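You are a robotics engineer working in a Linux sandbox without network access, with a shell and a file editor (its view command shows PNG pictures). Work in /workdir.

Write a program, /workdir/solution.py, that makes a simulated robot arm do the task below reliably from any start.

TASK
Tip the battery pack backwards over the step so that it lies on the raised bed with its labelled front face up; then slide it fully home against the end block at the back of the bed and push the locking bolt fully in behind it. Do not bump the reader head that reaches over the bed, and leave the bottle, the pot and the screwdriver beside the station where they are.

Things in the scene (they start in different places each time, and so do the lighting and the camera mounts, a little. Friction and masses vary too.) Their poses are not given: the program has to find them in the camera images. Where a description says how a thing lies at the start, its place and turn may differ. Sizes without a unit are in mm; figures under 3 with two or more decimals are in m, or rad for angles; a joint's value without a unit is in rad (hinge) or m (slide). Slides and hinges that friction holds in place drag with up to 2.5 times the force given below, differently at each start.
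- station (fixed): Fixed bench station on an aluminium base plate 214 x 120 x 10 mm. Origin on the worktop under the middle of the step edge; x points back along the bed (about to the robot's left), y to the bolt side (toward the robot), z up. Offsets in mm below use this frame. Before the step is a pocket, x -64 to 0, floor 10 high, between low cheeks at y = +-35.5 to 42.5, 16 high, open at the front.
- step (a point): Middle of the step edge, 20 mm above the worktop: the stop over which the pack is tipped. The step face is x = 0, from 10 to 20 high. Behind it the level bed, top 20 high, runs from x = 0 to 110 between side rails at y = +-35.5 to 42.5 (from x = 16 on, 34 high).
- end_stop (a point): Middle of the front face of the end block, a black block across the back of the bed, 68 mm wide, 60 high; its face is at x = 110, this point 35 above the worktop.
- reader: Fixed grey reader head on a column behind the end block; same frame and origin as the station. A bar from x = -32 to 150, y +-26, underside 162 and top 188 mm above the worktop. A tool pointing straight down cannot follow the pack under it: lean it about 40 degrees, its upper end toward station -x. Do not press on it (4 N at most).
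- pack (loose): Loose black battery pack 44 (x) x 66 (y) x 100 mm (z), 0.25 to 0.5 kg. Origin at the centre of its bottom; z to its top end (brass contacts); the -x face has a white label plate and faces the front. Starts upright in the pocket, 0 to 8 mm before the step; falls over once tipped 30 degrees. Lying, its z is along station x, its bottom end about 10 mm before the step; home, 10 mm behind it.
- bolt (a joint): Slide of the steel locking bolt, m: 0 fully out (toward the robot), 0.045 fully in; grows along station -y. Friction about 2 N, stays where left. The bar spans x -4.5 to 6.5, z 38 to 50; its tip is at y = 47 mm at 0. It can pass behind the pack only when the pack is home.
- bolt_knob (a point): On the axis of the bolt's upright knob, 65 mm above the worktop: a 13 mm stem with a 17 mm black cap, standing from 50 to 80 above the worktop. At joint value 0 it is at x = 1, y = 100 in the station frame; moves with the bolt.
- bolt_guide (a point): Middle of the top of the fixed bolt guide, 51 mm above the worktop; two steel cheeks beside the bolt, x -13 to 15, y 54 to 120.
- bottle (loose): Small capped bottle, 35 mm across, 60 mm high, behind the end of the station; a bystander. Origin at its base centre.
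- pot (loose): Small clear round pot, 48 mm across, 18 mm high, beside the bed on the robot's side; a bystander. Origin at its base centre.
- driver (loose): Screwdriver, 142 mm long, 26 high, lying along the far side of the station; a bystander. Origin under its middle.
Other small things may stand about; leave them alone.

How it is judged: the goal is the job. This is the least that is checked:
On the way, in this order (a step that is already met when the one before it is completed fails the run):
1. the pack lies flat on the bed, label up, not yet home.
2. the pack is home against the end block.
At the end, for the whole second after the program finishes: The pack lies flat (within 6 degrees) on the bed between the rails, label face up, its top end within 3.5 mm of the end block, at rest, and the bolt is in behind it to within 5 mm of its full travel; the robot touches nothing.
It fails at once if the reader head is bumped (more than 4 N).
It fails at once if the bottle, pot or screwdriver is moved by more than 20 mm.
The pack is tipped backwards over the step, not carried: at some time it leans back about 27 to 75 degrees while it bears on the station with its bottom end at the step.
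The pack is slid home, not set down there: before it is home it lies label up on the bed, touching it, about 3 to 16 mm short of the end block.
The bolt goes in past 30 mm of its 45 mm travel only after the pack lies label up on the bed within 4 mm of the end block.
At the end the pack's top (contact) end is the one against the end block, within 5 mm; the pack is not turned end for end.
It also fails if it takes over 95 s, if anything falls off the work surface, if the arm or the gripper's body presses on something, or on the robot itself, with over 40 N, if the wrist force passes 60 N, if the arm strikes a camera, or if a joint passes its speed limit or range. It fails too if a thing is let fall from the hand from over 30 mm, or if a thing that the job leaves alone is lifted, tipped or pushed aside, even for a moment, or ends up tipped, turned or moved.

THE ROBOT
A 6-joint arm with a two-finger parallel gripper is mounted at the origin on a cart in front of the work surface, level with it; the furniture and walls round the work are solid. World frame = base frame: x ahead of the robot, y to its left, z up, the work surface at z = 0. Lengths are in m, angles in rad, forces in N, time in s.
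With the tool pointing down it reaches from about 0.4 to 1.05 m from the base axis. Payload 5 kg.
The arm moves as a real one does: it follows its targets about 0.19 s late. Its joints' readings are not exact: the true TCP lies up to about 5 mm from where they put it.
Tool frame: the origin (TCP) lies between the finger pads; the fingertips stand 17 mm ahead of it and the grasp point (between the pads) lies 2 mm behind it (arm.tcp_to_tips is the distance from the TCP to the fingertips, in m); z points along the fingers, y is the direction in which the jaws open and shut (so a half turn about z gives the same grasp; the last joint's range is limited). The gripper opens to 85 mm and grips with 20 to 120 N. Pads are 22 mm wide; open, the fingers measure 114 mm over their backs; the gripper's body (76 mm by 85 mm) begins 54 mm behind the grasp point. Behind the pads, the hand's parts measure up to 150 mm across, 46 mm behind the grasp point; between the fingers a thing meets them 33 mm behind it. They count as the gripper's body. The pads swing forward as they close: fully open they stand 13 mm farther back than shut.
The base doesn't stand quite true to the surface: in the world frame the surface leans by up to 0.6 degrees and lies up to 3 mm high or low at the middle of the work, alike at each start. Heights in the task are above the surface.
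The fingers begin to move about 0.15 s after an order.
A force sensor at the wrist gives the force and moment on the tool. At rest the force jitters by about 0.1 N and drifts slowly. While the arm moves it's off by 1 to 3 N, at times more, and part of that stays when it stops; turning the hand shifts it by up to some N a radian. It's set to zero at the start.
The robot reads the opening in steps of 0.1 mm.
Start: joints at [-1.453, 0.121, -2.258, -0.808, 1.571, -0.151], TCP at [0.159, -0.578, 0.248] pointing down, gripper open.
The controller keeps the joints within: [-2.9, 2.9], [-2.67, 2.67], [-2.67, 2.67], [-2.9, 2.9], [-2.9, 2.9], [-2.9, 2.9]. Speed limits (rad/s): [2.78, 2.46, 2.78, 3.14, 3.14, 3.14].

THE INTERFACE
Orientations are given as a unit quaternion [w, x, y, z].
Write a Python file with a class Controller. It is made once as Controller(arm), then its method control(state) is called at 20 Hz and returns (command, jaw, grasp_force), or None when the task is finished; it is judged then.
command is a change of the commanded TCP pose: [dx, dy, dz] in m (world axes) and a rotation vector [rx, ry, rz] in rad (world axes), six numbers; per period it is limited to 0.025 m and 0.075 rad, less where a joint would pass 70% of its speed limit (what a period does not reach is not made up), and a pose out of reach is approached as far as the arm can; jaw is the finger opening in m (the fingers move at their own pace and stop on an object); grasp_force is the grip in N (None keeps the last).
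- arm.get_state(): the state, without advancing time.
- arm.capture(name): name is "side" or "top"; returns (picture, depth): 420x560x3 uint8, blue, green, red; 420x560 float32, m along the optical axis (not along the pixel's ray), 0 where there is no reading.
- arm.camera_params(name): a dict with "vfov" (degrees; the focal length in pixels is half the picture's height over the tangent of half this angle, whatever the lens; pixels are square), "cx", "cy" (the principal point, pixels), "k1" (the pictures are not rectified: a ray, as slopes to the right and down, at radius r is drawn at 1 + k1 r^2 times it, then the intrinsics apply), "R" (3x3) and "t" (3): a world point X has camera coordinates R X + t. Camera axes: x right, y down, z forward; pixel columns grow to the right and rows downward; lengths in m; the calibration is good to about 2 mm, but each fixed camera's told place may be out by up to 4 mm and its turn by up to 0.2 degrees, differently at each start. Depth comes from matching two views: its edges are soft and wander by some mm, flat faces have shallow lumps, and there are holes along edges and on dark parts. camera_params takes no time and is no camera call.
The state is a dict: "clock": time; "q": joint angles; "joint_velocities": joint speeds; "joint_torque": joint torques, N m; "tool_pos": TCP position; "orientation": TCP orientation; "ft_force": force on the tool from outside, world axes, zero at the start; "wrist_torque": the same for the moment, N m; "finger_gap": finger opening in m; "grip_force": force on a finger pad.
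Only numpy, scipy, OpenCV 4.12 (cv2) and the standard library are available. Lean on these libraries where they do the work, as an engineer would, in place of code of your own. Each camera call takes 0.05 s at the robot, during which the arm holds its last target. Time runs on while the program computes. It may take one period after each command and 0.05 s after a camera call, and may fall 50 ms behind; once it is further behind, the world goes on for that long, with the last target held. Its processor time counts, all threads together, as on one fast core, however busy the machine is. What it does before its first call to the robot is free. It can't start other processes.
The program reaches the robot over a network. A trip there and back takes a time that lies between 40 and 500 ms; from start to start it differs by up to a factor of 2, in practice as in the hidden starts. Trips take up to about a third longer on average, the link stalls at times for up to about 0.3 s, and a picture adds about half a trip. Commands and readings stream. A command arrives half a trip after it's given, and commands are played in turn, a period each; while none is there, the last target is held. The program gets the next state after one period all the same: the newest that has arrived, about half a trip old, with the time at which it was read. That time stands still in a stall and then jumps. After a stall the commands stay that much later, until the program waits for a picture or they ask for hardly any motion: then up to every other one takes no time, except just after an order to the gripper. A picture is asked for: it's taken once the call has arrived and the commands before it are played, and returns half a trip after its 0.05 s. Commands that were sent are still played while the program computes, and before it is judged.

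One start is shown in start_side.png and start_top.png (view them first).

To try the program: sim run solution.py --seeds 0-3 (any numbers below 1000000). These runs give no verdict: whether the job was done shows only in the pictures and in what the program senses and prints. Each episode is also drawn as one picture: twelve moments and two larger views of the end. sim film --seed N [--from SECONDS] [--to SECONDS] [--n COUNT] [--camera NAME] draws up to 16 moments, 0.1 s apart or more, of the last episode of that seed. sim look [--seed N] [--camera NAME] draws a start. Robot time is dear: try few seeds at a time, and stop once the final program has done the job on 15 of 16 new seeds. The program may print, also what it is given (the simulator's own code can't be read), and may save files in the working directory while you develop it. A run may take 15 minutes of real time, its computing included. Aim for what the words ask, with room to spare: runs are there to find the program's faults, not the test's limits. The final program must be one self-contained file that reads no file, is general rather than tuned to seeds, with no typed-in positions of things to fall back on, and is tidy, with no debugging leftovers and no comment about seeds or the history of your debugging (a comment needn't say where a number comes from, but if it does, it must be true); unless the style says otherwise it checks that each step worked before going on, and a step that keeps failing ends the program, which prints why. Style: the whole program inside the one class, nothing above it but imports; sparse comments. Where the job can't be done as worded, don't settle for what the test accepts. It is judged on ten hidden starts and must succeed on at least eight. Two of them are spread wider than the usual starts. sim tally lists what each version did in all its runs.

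View /workdir/start_side.png

View /workdir/start_top.png

```bash
cd /workdir; ls -la; sim --help; nproc; python3 -c "import scipy,cv2,numpy;print(scipy.__version__,cv2.__version__,numpy.__version__)"; python3 -c "import matplotlib"
```

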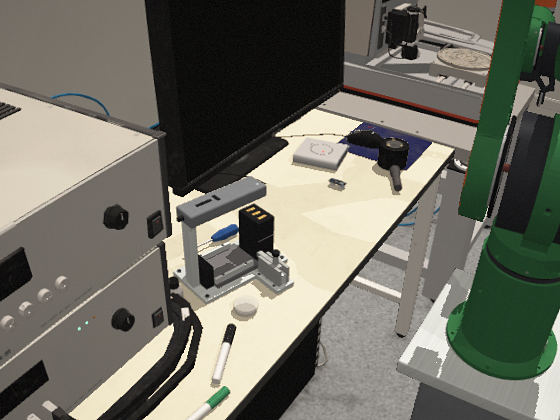

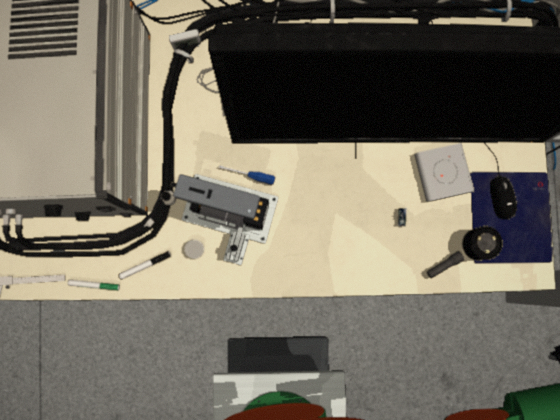

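```text
total 748
drwxr-xr-x  3 agent agent   4096 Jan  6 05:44 .
drwxr-xr-x 23 root  root    4096 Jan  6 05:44 ..
drwxr-xr-x  2 agent agent   4096 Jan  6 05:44 pics
-rw-r--r--  1 agent agent 378402 Jan  1  1970 start_side.png
-rw-r--r--  1 agent agent 371814 Jan  1  1970 start_top.png
usage: sim [-h] {run,look,film,tally} ...

positional arguments:
  {run,look,film,tally}

options:
  -h, --help            show this help message and exit
4
1.16.1 4.12.0 2.3.5
Traceback (most recent call last):
  File "<string>", line 1, in <module>
    import matplotlib
ModuleNotFoundError: No module named 'matplotlib'
```

```bash
cd /workdir; sim run --help; sim look --help; sim film --help; ls pics
cat > probe.py <<'E'
import numpy as np, pickle, time, os
class Controller:
    def __init__(s, arm):
        s.arm=arm
        d={'state':arm.get_state(),'tips':arm.tcp_to_tips}
        for n in('side','top'):
            d[n]=[arm.capture(n) for i in range(4)]; d[n+'_p']=arm.camera_params(n)
        d['state2']=arm.get_state()
        os.makedirs('data',exist_ok=True)
        k=len(os.listdir('data'))
        fn='data/p_%d.pkl'%int(time.time()*1000)
        pickle.dump(d,open(fn,'wb'))
        print(fn,d['state'],d['state2']['clock'],d['side_p'],d['top_p'],[a for a in dir(arm) if a[0]!='_'])
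    def control(s,st): return None
E
sim run probe.py --seeds 0-1
```

```text
usage: sim run [-h] [--seeds SEEDS] [--film] program

positional arguments:
  program

options:
  -h, --help     show this help message and exit
  --seeds SEEDS
  --film
usage: sim look [-h] [--seed SEED] [--camera CAMERA]

options:
  -h, --help       show this help message and exit
  --seed SEED
  --camera CAMERA
usage: sim film [-h] [--seed SEED] [--from START] [--to STOP] [--n N]
                [--camera CAMERA]

options:
  -h, --help       show this help message and exit
  --seed SEED
  --from START
  --to STOP
  --n N
  --camera CAMERA
seed 0: ran (5.6 s)
  peaks (forces smoothed over 0.04 s; joint_speed as a share of its limit): {'wrist_N': 0.04, 'joint_speed': 0.0}
  printed:
    data/p_1799214302951.pkl {'clock': 0.0, 'q': array([-1.4531078 ,  0.12126844, -2.25865743, -0.80824805,  1.57079907,
           -0.151118  ]), 'joint_velocities': array([ 6.81134324e-04, -4.42017224e-04, -1.50028000e-03, -3.19957452e-04,
           -1.37975731e-03, -7.19268800e-06]), 'joint_torque': array([ 1.06366523e-01, -4.02064963e+01,  3.16256876e+01, -9.95654009e+00,
            7.32925318e-03,  3.84341327e-03]), 'tool_pos': array([ 0.15928542, -0.57813592,  0.24781266]), 'orientation': array([-3.17773468e-04,  7.95481228e-01, -6.05978071e-01, -3.05416678e-04]), 'ft_force': array([0., 0., 0.]), 'wrist_torque': array([-3.31880242e-05, -4.66966104e-04,  2.82472653e-04]), 'grip_force': 0.0, 'finger_gap': 0.08534599999999999} 4.1333 {'vfov': 38.13209746908564, 'cx': 275.1568650105431, 'cy': 214.63403205977343, 'k1': -0.20195347865627875, 'R': array([[-0.84977352, -0.52702097, -0.01157016],
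           [-0.28248301,  0.47379002, -0.83410213],
           [ 0.44507114, -0.70552953, -0.55148868]]), 't': array([0.43518105, 0.21912527, 1.12265246])} {'vfov': 40.25657787317331, 'cx': 277.53018834482714, 'cy': 212.26056552009476, 'k1': -0.1327859857093314, 'R': array([[ 4.08115877e-03, -9.99991239e-01, -9.31128406e-04],
           [-9.94017070e-01, -3.95514049e-03, -1.09153202e-01],
           [ 1.09148563e-01,  1.37102908e-03, -9.94024502e-01]]), 't': array([0.00520212, 0.54816116, 1.353528  ])} ['IKError', 'camera_params', 'capture', 'get_state', 'tcp_to_tips']
seed 1: ran (7.82 s)
  peaks (forces smoothed over 0.04 s; joint_speed as a share of its limit): {'wrist_N': 0.04, 'joint_speed': 0.0}
  printed:
    data/p_1799214304517.pkl {'clock': 0.0, 'q': array([-1.45309954,  0.12127601, -2.25866895, -0.80825627,  1.5708014 ,
           -0.15109614]), 'joint_velocities': array([-0.0003887 ,  0.00031214, -0.0012721 ,  0.00025953,  0.00159725,
            0.00134269]), 'joint_torque': array([ 1.08401873e-01, -4.02188040e+01,  3.16303330e+01, -9.95514623e+00,
            1.77009433e-02,  8.82946386e-03]), 'tool_pos': array([ 0.15929012, -0.57812966,  0.24780404]), 'orientation': array([-3.22488312e-04,  7.95477106e-01, -6.05983477e-01, -3.08361916e-04]), 'ft_force': array([0., 0., 0.]), 'wrist_torque': array([0.0054124 , 0.00360806, 0.00203945]), 'grip_force': 0.0, 'finger_gap': 0.08534599999999999} 6.1333 {'vfov': 38.13209746908564, 'cx': 275.1568650105431, 'cy': 214.63403205977343, 'k1': -0.20195347865627875, 'R': array([[-0.85863419, -0.51256691, -0.00474294],
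           [-0.28817486,  0.49035134, -0.82250278],
           [ 0.42391341, -0.70486221, -0.56874132]]), 't': array([0.43368255, 0.21557975, 1.14369301])} {'vfov': 40.25657787317331, 'cx': 277.53018834482714, 'cy': 212.26056552009476, 'k1': -0.1327859857093314, 'R': array([[-0.01929949, -0.99980877,  0.00315571],
           [-0.99619781,  0.0189614 , -0.08503168],
           [ 0.08495559, -0.00478478, -0.99637325]]), 't': array([-0.00263945,  0.51719866,  1.36329715])} ['IKError', 'camera_params', 'capture', 'get_state', 'tcp_to_tips']
2 run
```

```bash
cd /workdir; sim run probe.py --seeds 2-11 | grep -E "^seed"; ls data pics
cat > v.py <<'E'
import pickle,glob,cv2,numpy as np
fs=sorted(glob.glob('data/p_*.pkl'))
for n,box in (('side',(140,150,340,340)),('top',(150,130,350,320))):
    T=[]
    for f in fs:
        d=pickle.load(open(f,'rb'))
        im=np.mean([a[0] for a in d[n]],0).astype(np.uint8)
        T.append(cv2.resize(im[box[1]:box[3],box[0]:box[2]],None,fx=2.2,fy=2.2,interpolation=cv2.INTER_CUBIC))
    cv2.imwrite(n+'_all.png',np.vstack([np.hstack(T[i:i+4]) for i in range(0,12,4)]))
d=pickle.load(open(fs[0],'rb'));print(d['tips'])
T=[]
for n,box in (('side',(150,160,320,330)),('top',(150,130,320,300))):
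    im,z=d[n][0]; im=im[box[1]:box[3],box[0]:box[2]]; z=z[box[1]:box[3],box[0]:box[2]]
    lo,hi=np.percentile(z[z>0],[1,92])
    c=cv2.applyColorMap(np.clip((z-lo)/(hi-lo)*255,0,255).astype(np.uint8),cv2.COLORMAP_TURBO); c[z==0]=0
    T.append(np.hstack([cv2.resize(im,None,fx=4.5,fy=4.5,interpolation=cv2.INTER_CUBIC),cv2.resize(c,None,fx=4.5,fy=4.5,interpolation=cv2.INTER_NEAREST)]))
cv2.imwrite('z.png',np.vstack(T))
E
python3 v.py
```

View /workdir/side_all.png

View /workdir/top_all.png

View /workdir/z.png

```text
seed 2: ran (5.55 s)
seed 3: ran (6.04 s)
seed 4: ran (5.78 s)
seed 5: ran (7.95 s)
seed 6: ran (6.42 s)
seed 7: ran (5.61 s)
seed 8: ran (6.55 s)
seed 9: ran (5.27 s)
seed 10: ran (5.48 s)
seed 11: ran (5.75 s)
data:
p_1799214302951.pkl
p_1799214304517.pkl
p_1799214333688.pkl
p_1799214333739.pkl
p_1799214335591.pkl
p_1799214338184.pkl
p_1799214355889.pkl
p_1799214355967.pkl
p_1799214356866.pkl
p_1799214359318.pkl
p_1799214371506.pkl
p_1799214371631.pkl

pics:
0.017
```

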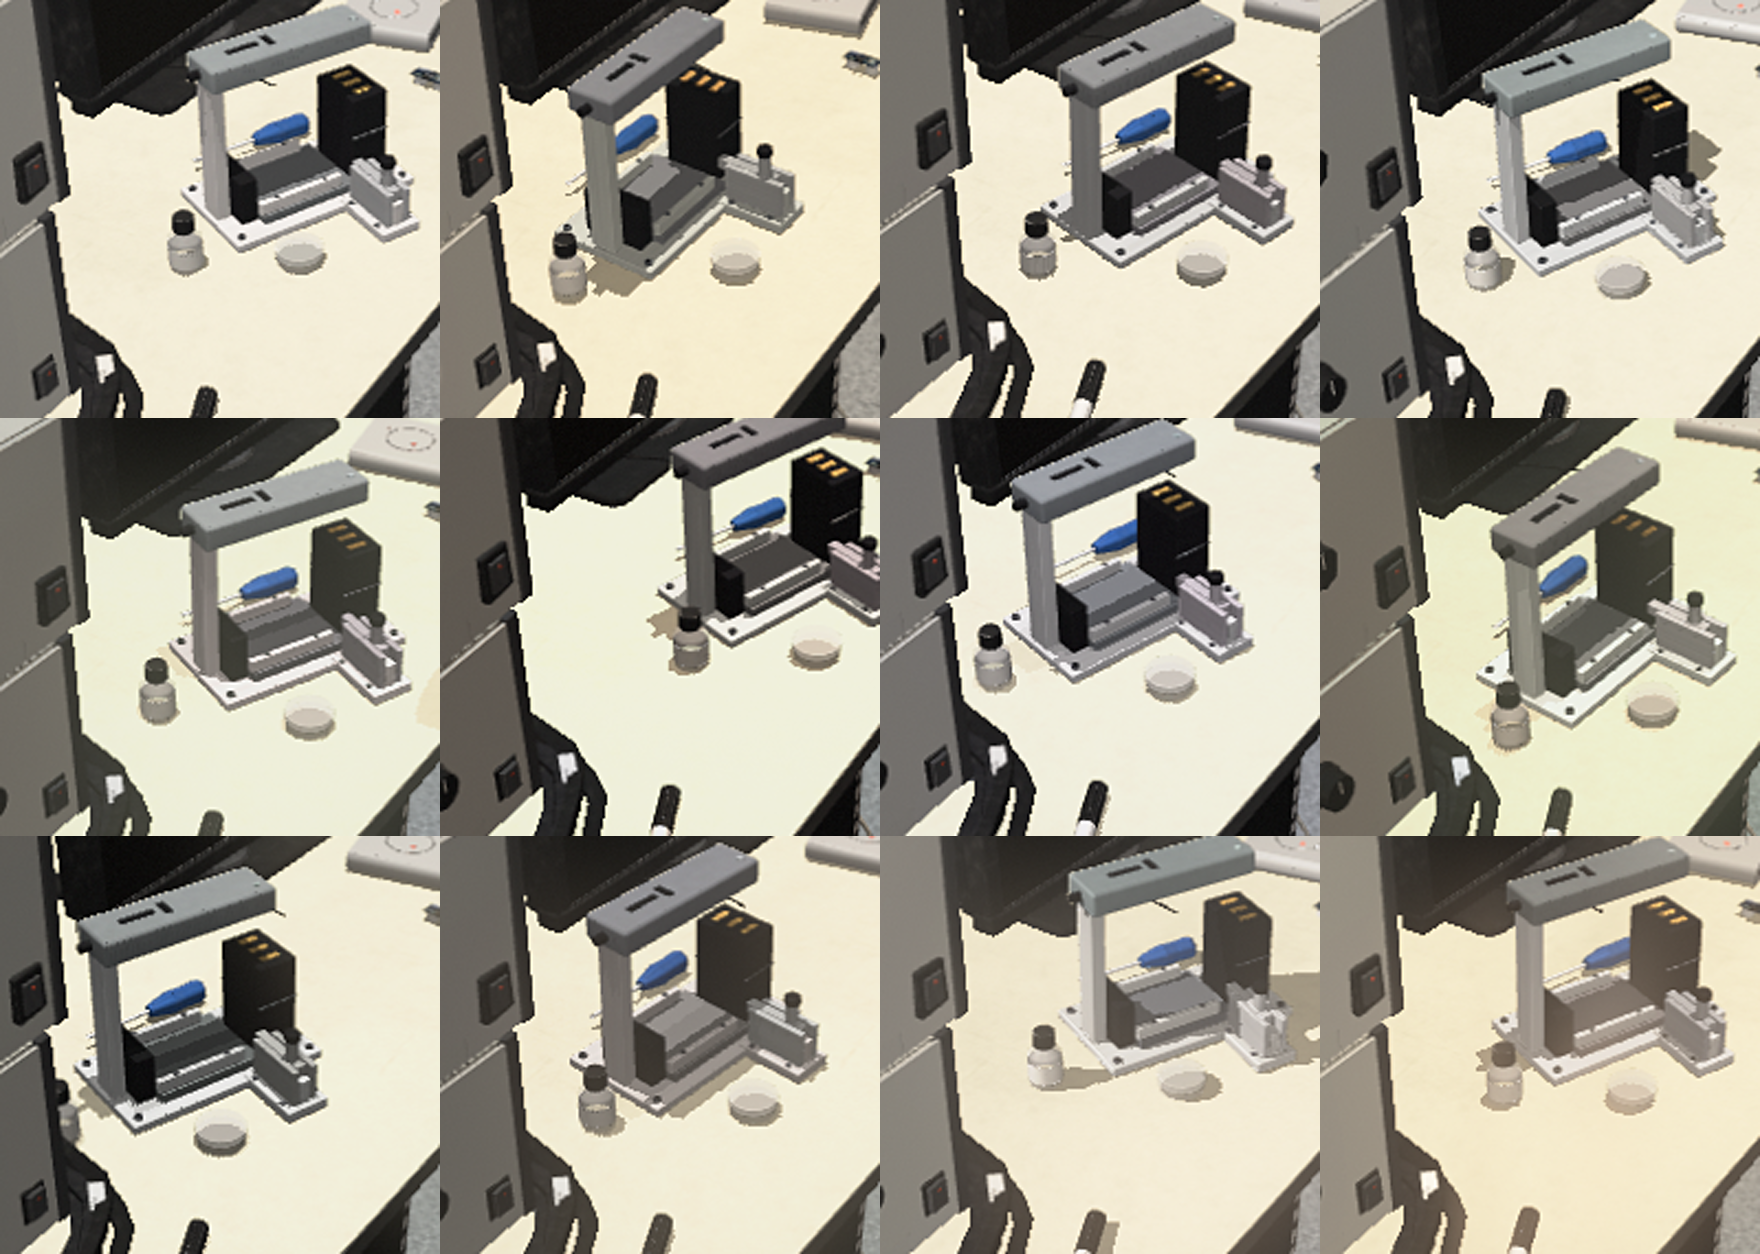

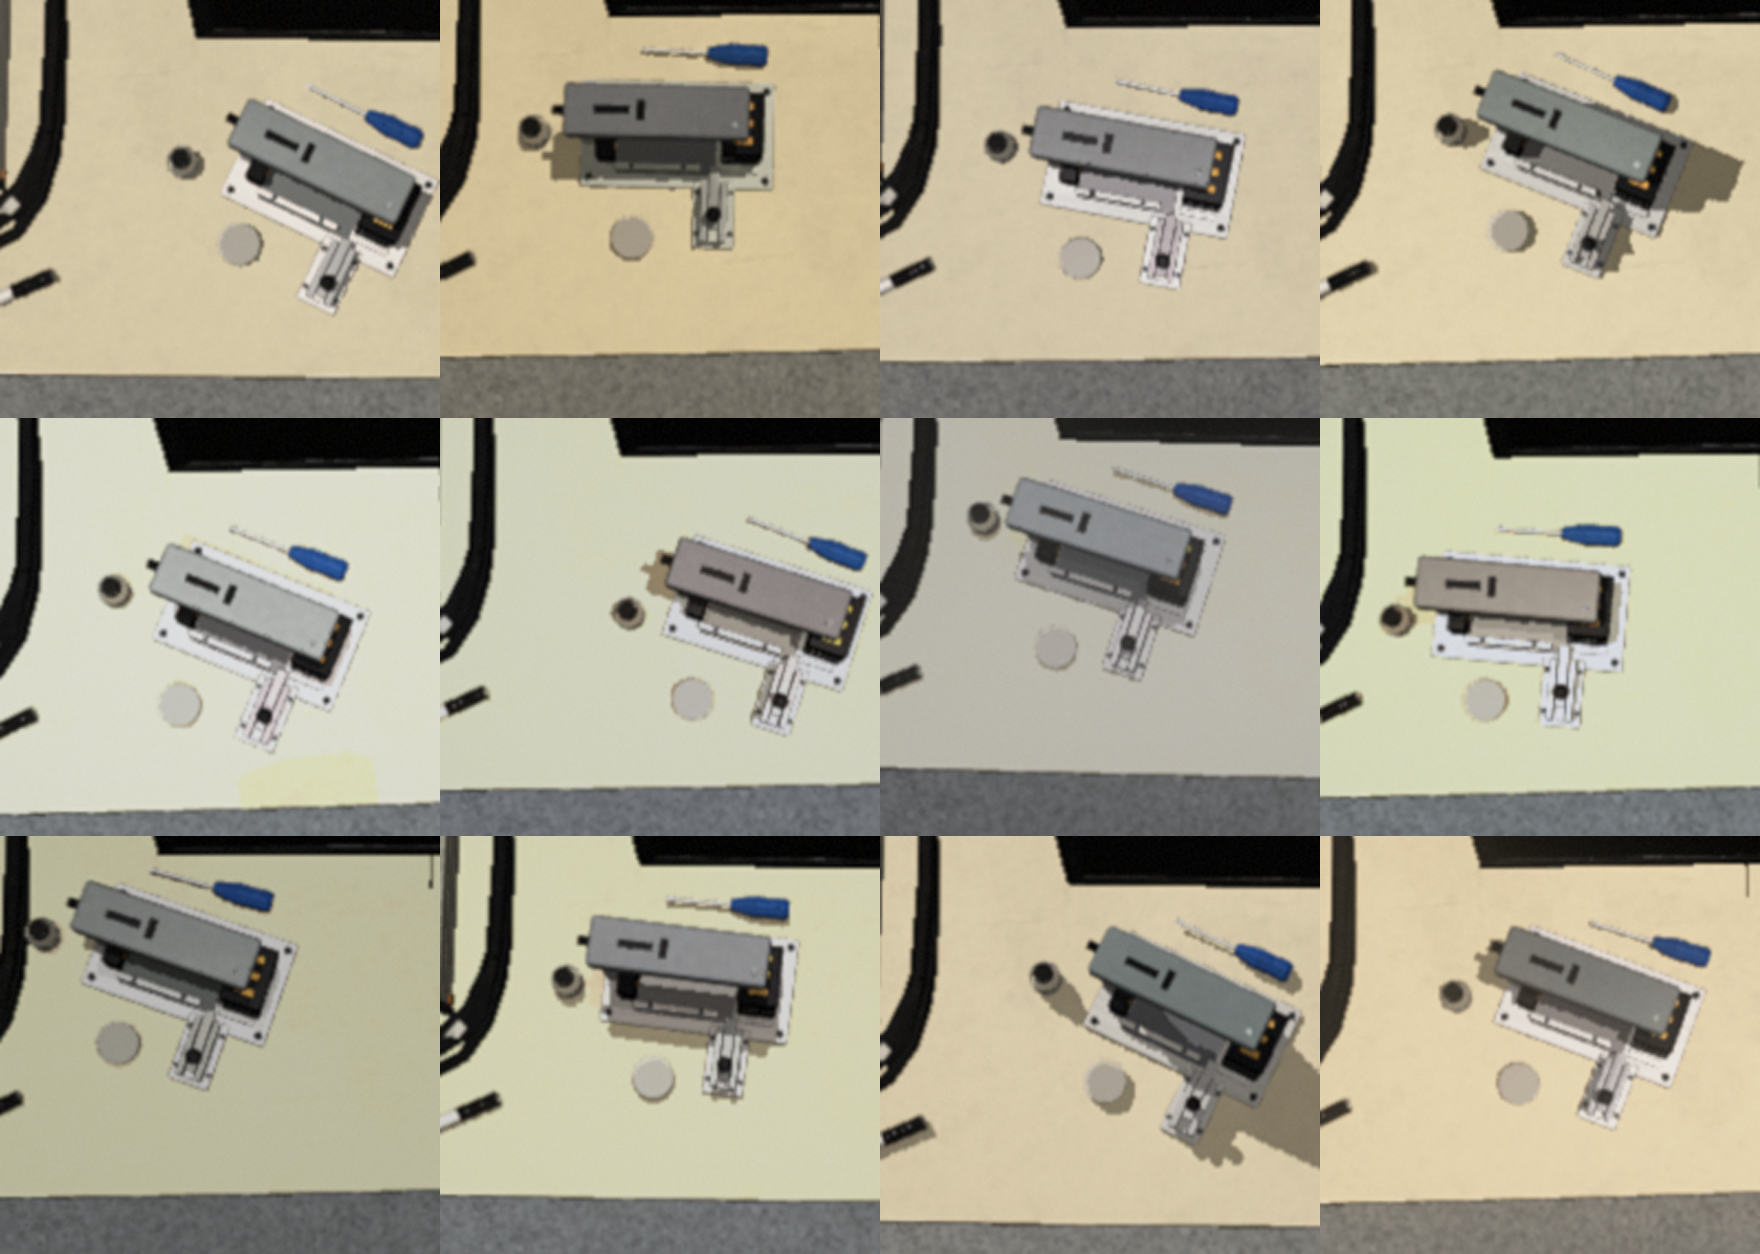

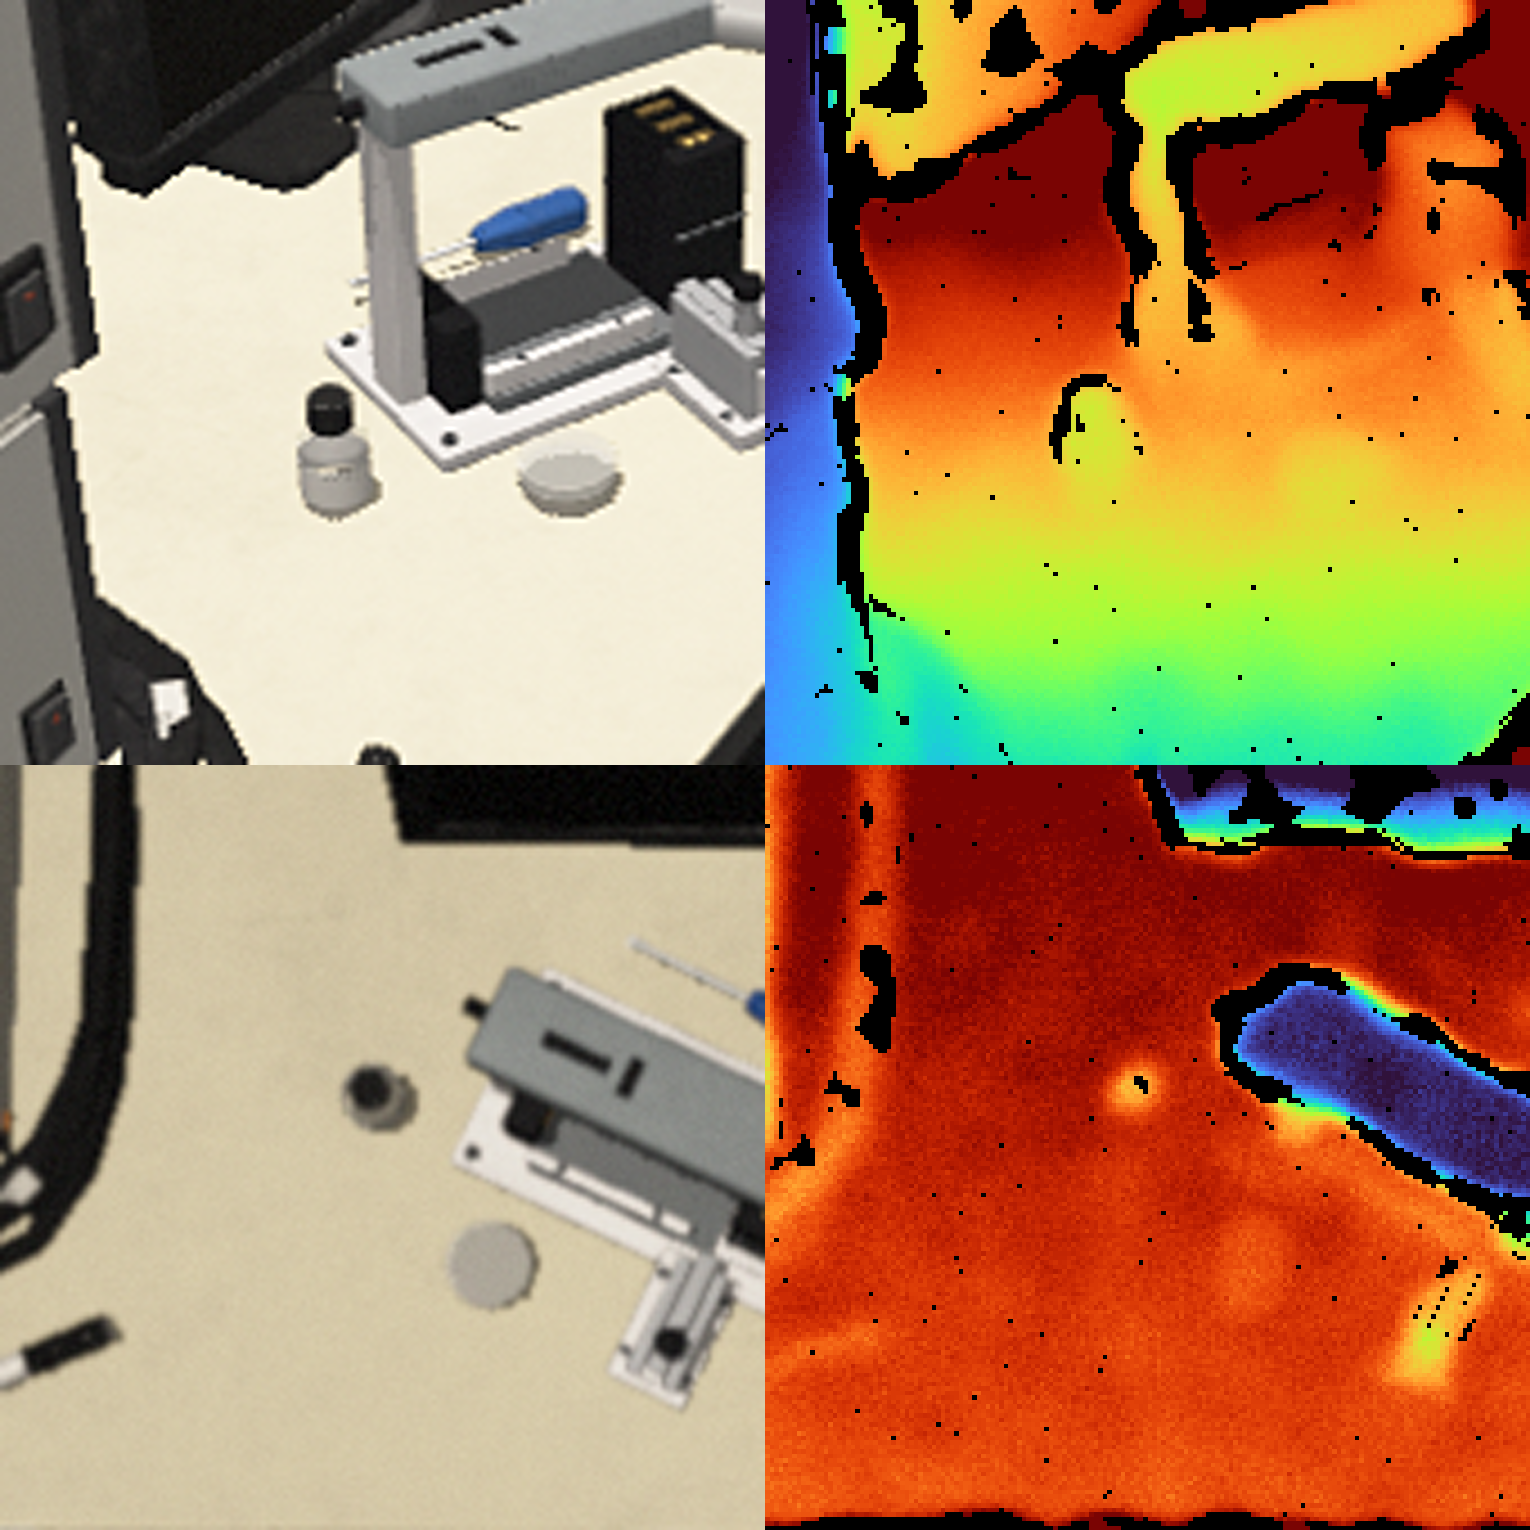

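```bash
cd /workdir; cat > per.py <<'E'
import pickle,glob,cv2,numpy as np,time
from scipy import ndimage, optimize
def K(p):
    f=210/np.tan(np.radians(p['vfov'])/2)
    return np.array([[f,0,p['cx']],[0,f,p['cy']],[0,0,1]]),np.array([p['k1'],0,0,0.])
def cloud(p,z):
    k,d=K(p); v,u=np.mgrid[:420,:560]
    r=cv2.undistortPoints(np.stack([u,v],-1).reshape(-1,1,2).astype(np.float32),k,d).reshape(420,560,2)
    X=(np.dstack([r*z[...,None],z])-p['t'])@p['R']; X[z==0]=np.nan
    return X
def proj(p,X):
    k,d=K(p); c=X@p['R'].T+p['t']; s=c[...,:2]/c[...,2:]
    return s*(1+d[0]*(s*s).sum(-1,keepdims=True))*k[0,0]+k[:2,2]
def W(pose,P):
    c,s=np.cos(pose[3]),np.sin(pose[3]); return P@np.array([[c,s,0],[-s,c,0],[0,0,1]])+pose[:3]
def coarse(X):
    m=(abs(X[...,2]-.188)<.018).astype(np.uint8)
    m=cv2.morphologyEx(m,cv2.MORPH_CLOSE,np.ones((3,3)));m=cv2.morphologyEx(m,cv2.MORPH_OPEN,np.ones((5,5)))
    n,l=cv2.connectedComponents(m); out=[]
    for i in range(1,n):
        P=X[l==i];P=P[np.isfinite(P[:,0])]
        if len(P)<300: continue
        c=P.mean(0); w,v=np.linalg.eigh(np.cov(P[:,:2].T)); size=np.sqrt(12*w)
        a=v[:,1]*np.sign(v[1,1]); out.append((np.abs(size-[.052,.182]).sum(),size,np.r_[c[:2]-a*.059,np.median(P[:,2])-.188,np.arctan2(a[1],a[0])]))
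    out.sort(key=lambda o:o[0]); return out
if __name__=='__main__':
  T=[];T2=[]
  for f in sorted(glob.glob('data/p_*.pkl')):
    d=pickle.load(open(f,'rb')); X=cloud(d['top_p'],d['top'][0][1]); o=coarse(X); pose=o[0][2]
    zs=[]
    for n in ('top','side'):
        Y=cloud(d[n+'_p'],d[n][0][1]).reshape(-1,3); Y=Y[(np.hypot(*(Y[:,:2]-pose[:2]).T)<.25)&(abs(Y[:,2])<.012)]
        A=np.c_[Y[:,:2]-pose[:2],np.ones(len(Y))]; zs.append(optimize.least_squares(lambda q:A@q-Y[:,2],np.zeros(3),loss='cauchy',f_scale=.002).x*1000)
    print(len(o),o[0][1].round(3),pose[:3].round(4),np.degrees(pose[3]).round(1),[round(a[0],3) for a in o[1:]],np.round(zs,1).tolist())
    pose[2]=zs[0][2]/1000
    g=np.mgrid[-.09:.13:.0006,-.09:.17:.0006]
    for z,TT in((.188,T),(.01,T2)):
        uv=proj(d['top_p'],W(pose,np.dstack([g[1],g[0],g[0]*0+z]))).astype(np.float32)
        im=cv2.remap(d['top'][0][0],uv[...,0],uv[...,1],cv2.INTER_CUBIC)
        if z>.1: cv2.rectangle(im,(int(58/.6),int(64/.6)),(int(240/.6),int(116/.6)),(0,0,255),1)
        TT.append(im[::-1])
  cv2.imwrite('o.png',np.vstack([np.hstack(T[i:i+4]) for i in range(0,12,4)]))
  h=np.nan_to_num(X[...,2]); cv2.imwrite('h.png',np.hstack([cv2.applyColorMap(np.clip(h/.3*255,0,255).astype(np.uint8),cv2.COLORMAP_TURBO),d['top'][0][0]]))
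E
python3 per.py; sim look --seed 0 --camera foo
```

View /workdir/o.png

View /workdir/h.png

```text
1 [0.045 0.171] [ 0.5236 -0.083   0.0058] 63.2 [] [[3.1, 4.5, 7.2], [-1.5, -2.6, -3.3]]
1 [0.045 0.175] [ 0.5668 -0.0138 -0.    ] 87.5 [] [[-3.8, 7.0, 0.3], [-7.5, 1.8, 5.6]]
1 [0.044 0.183] [ 0.5337 -0.0238  0.0126] 76.8 [] [[0.3, 0.8, 10.3], [0.9, -2.2, 4.2]]
1 [0.047 0.168] [ 0.5462 -0.0315  0.0085] 66.8 [] [[-0.9, 2.9, 8.3], [2.1, 7.5, 1.7]]
1 [0.041 0.172] [ 0.5106 -0.0329 -0.0029] 67.0 [] [[-2.9, 7.3, -2.8], [-10.8, 7.7, -2.9]]
1 [0.039 0.166] [ 0.5092 -0.1    -0.004 ] 70.3 [] [[-5.8, 6.0, -2.1], [-6.2, -6.9, 5.5]]
1 [0.046 0.176] [ 0.5609 -0.0075  0.0051] 72.1 [] [[4.2, 1.4, 5.3], [1.9, -0.8, 8.9]]
1 [0.04  0.173] [0.5276 0.0213 0.003 ] 84.1 [] [[-6.1, 7.0, 4.6], [1.7, -1.4, 4.5]]
1 [0.042 0.173] [0.5706 0.031  0.0032] 68.9 [] [[2.9, 2.2, 5.7], [7.7, 4.8, 4.6]]
1 [0.044 0.168] [ 0.5763 -0.0048  0.0088] 83.3 [] [[-2.4, 2.3, 9.3], [11.1, 7.6, -4.9]]
1 [0.041 0.181] [ 0.5343 -0.0785 -0.0023] 63.7 [] [[-5.2, 6.4, 0.3], [-5.4, -1.3, 6.0]]
1 [0.044 0.171] [ 0.5282 -0.0688  0.0025] 67.6 [] [[-3.4, 5.0, 5.2], [9.3, 3.1, 2.0]]
refused: cameras: side, top
```

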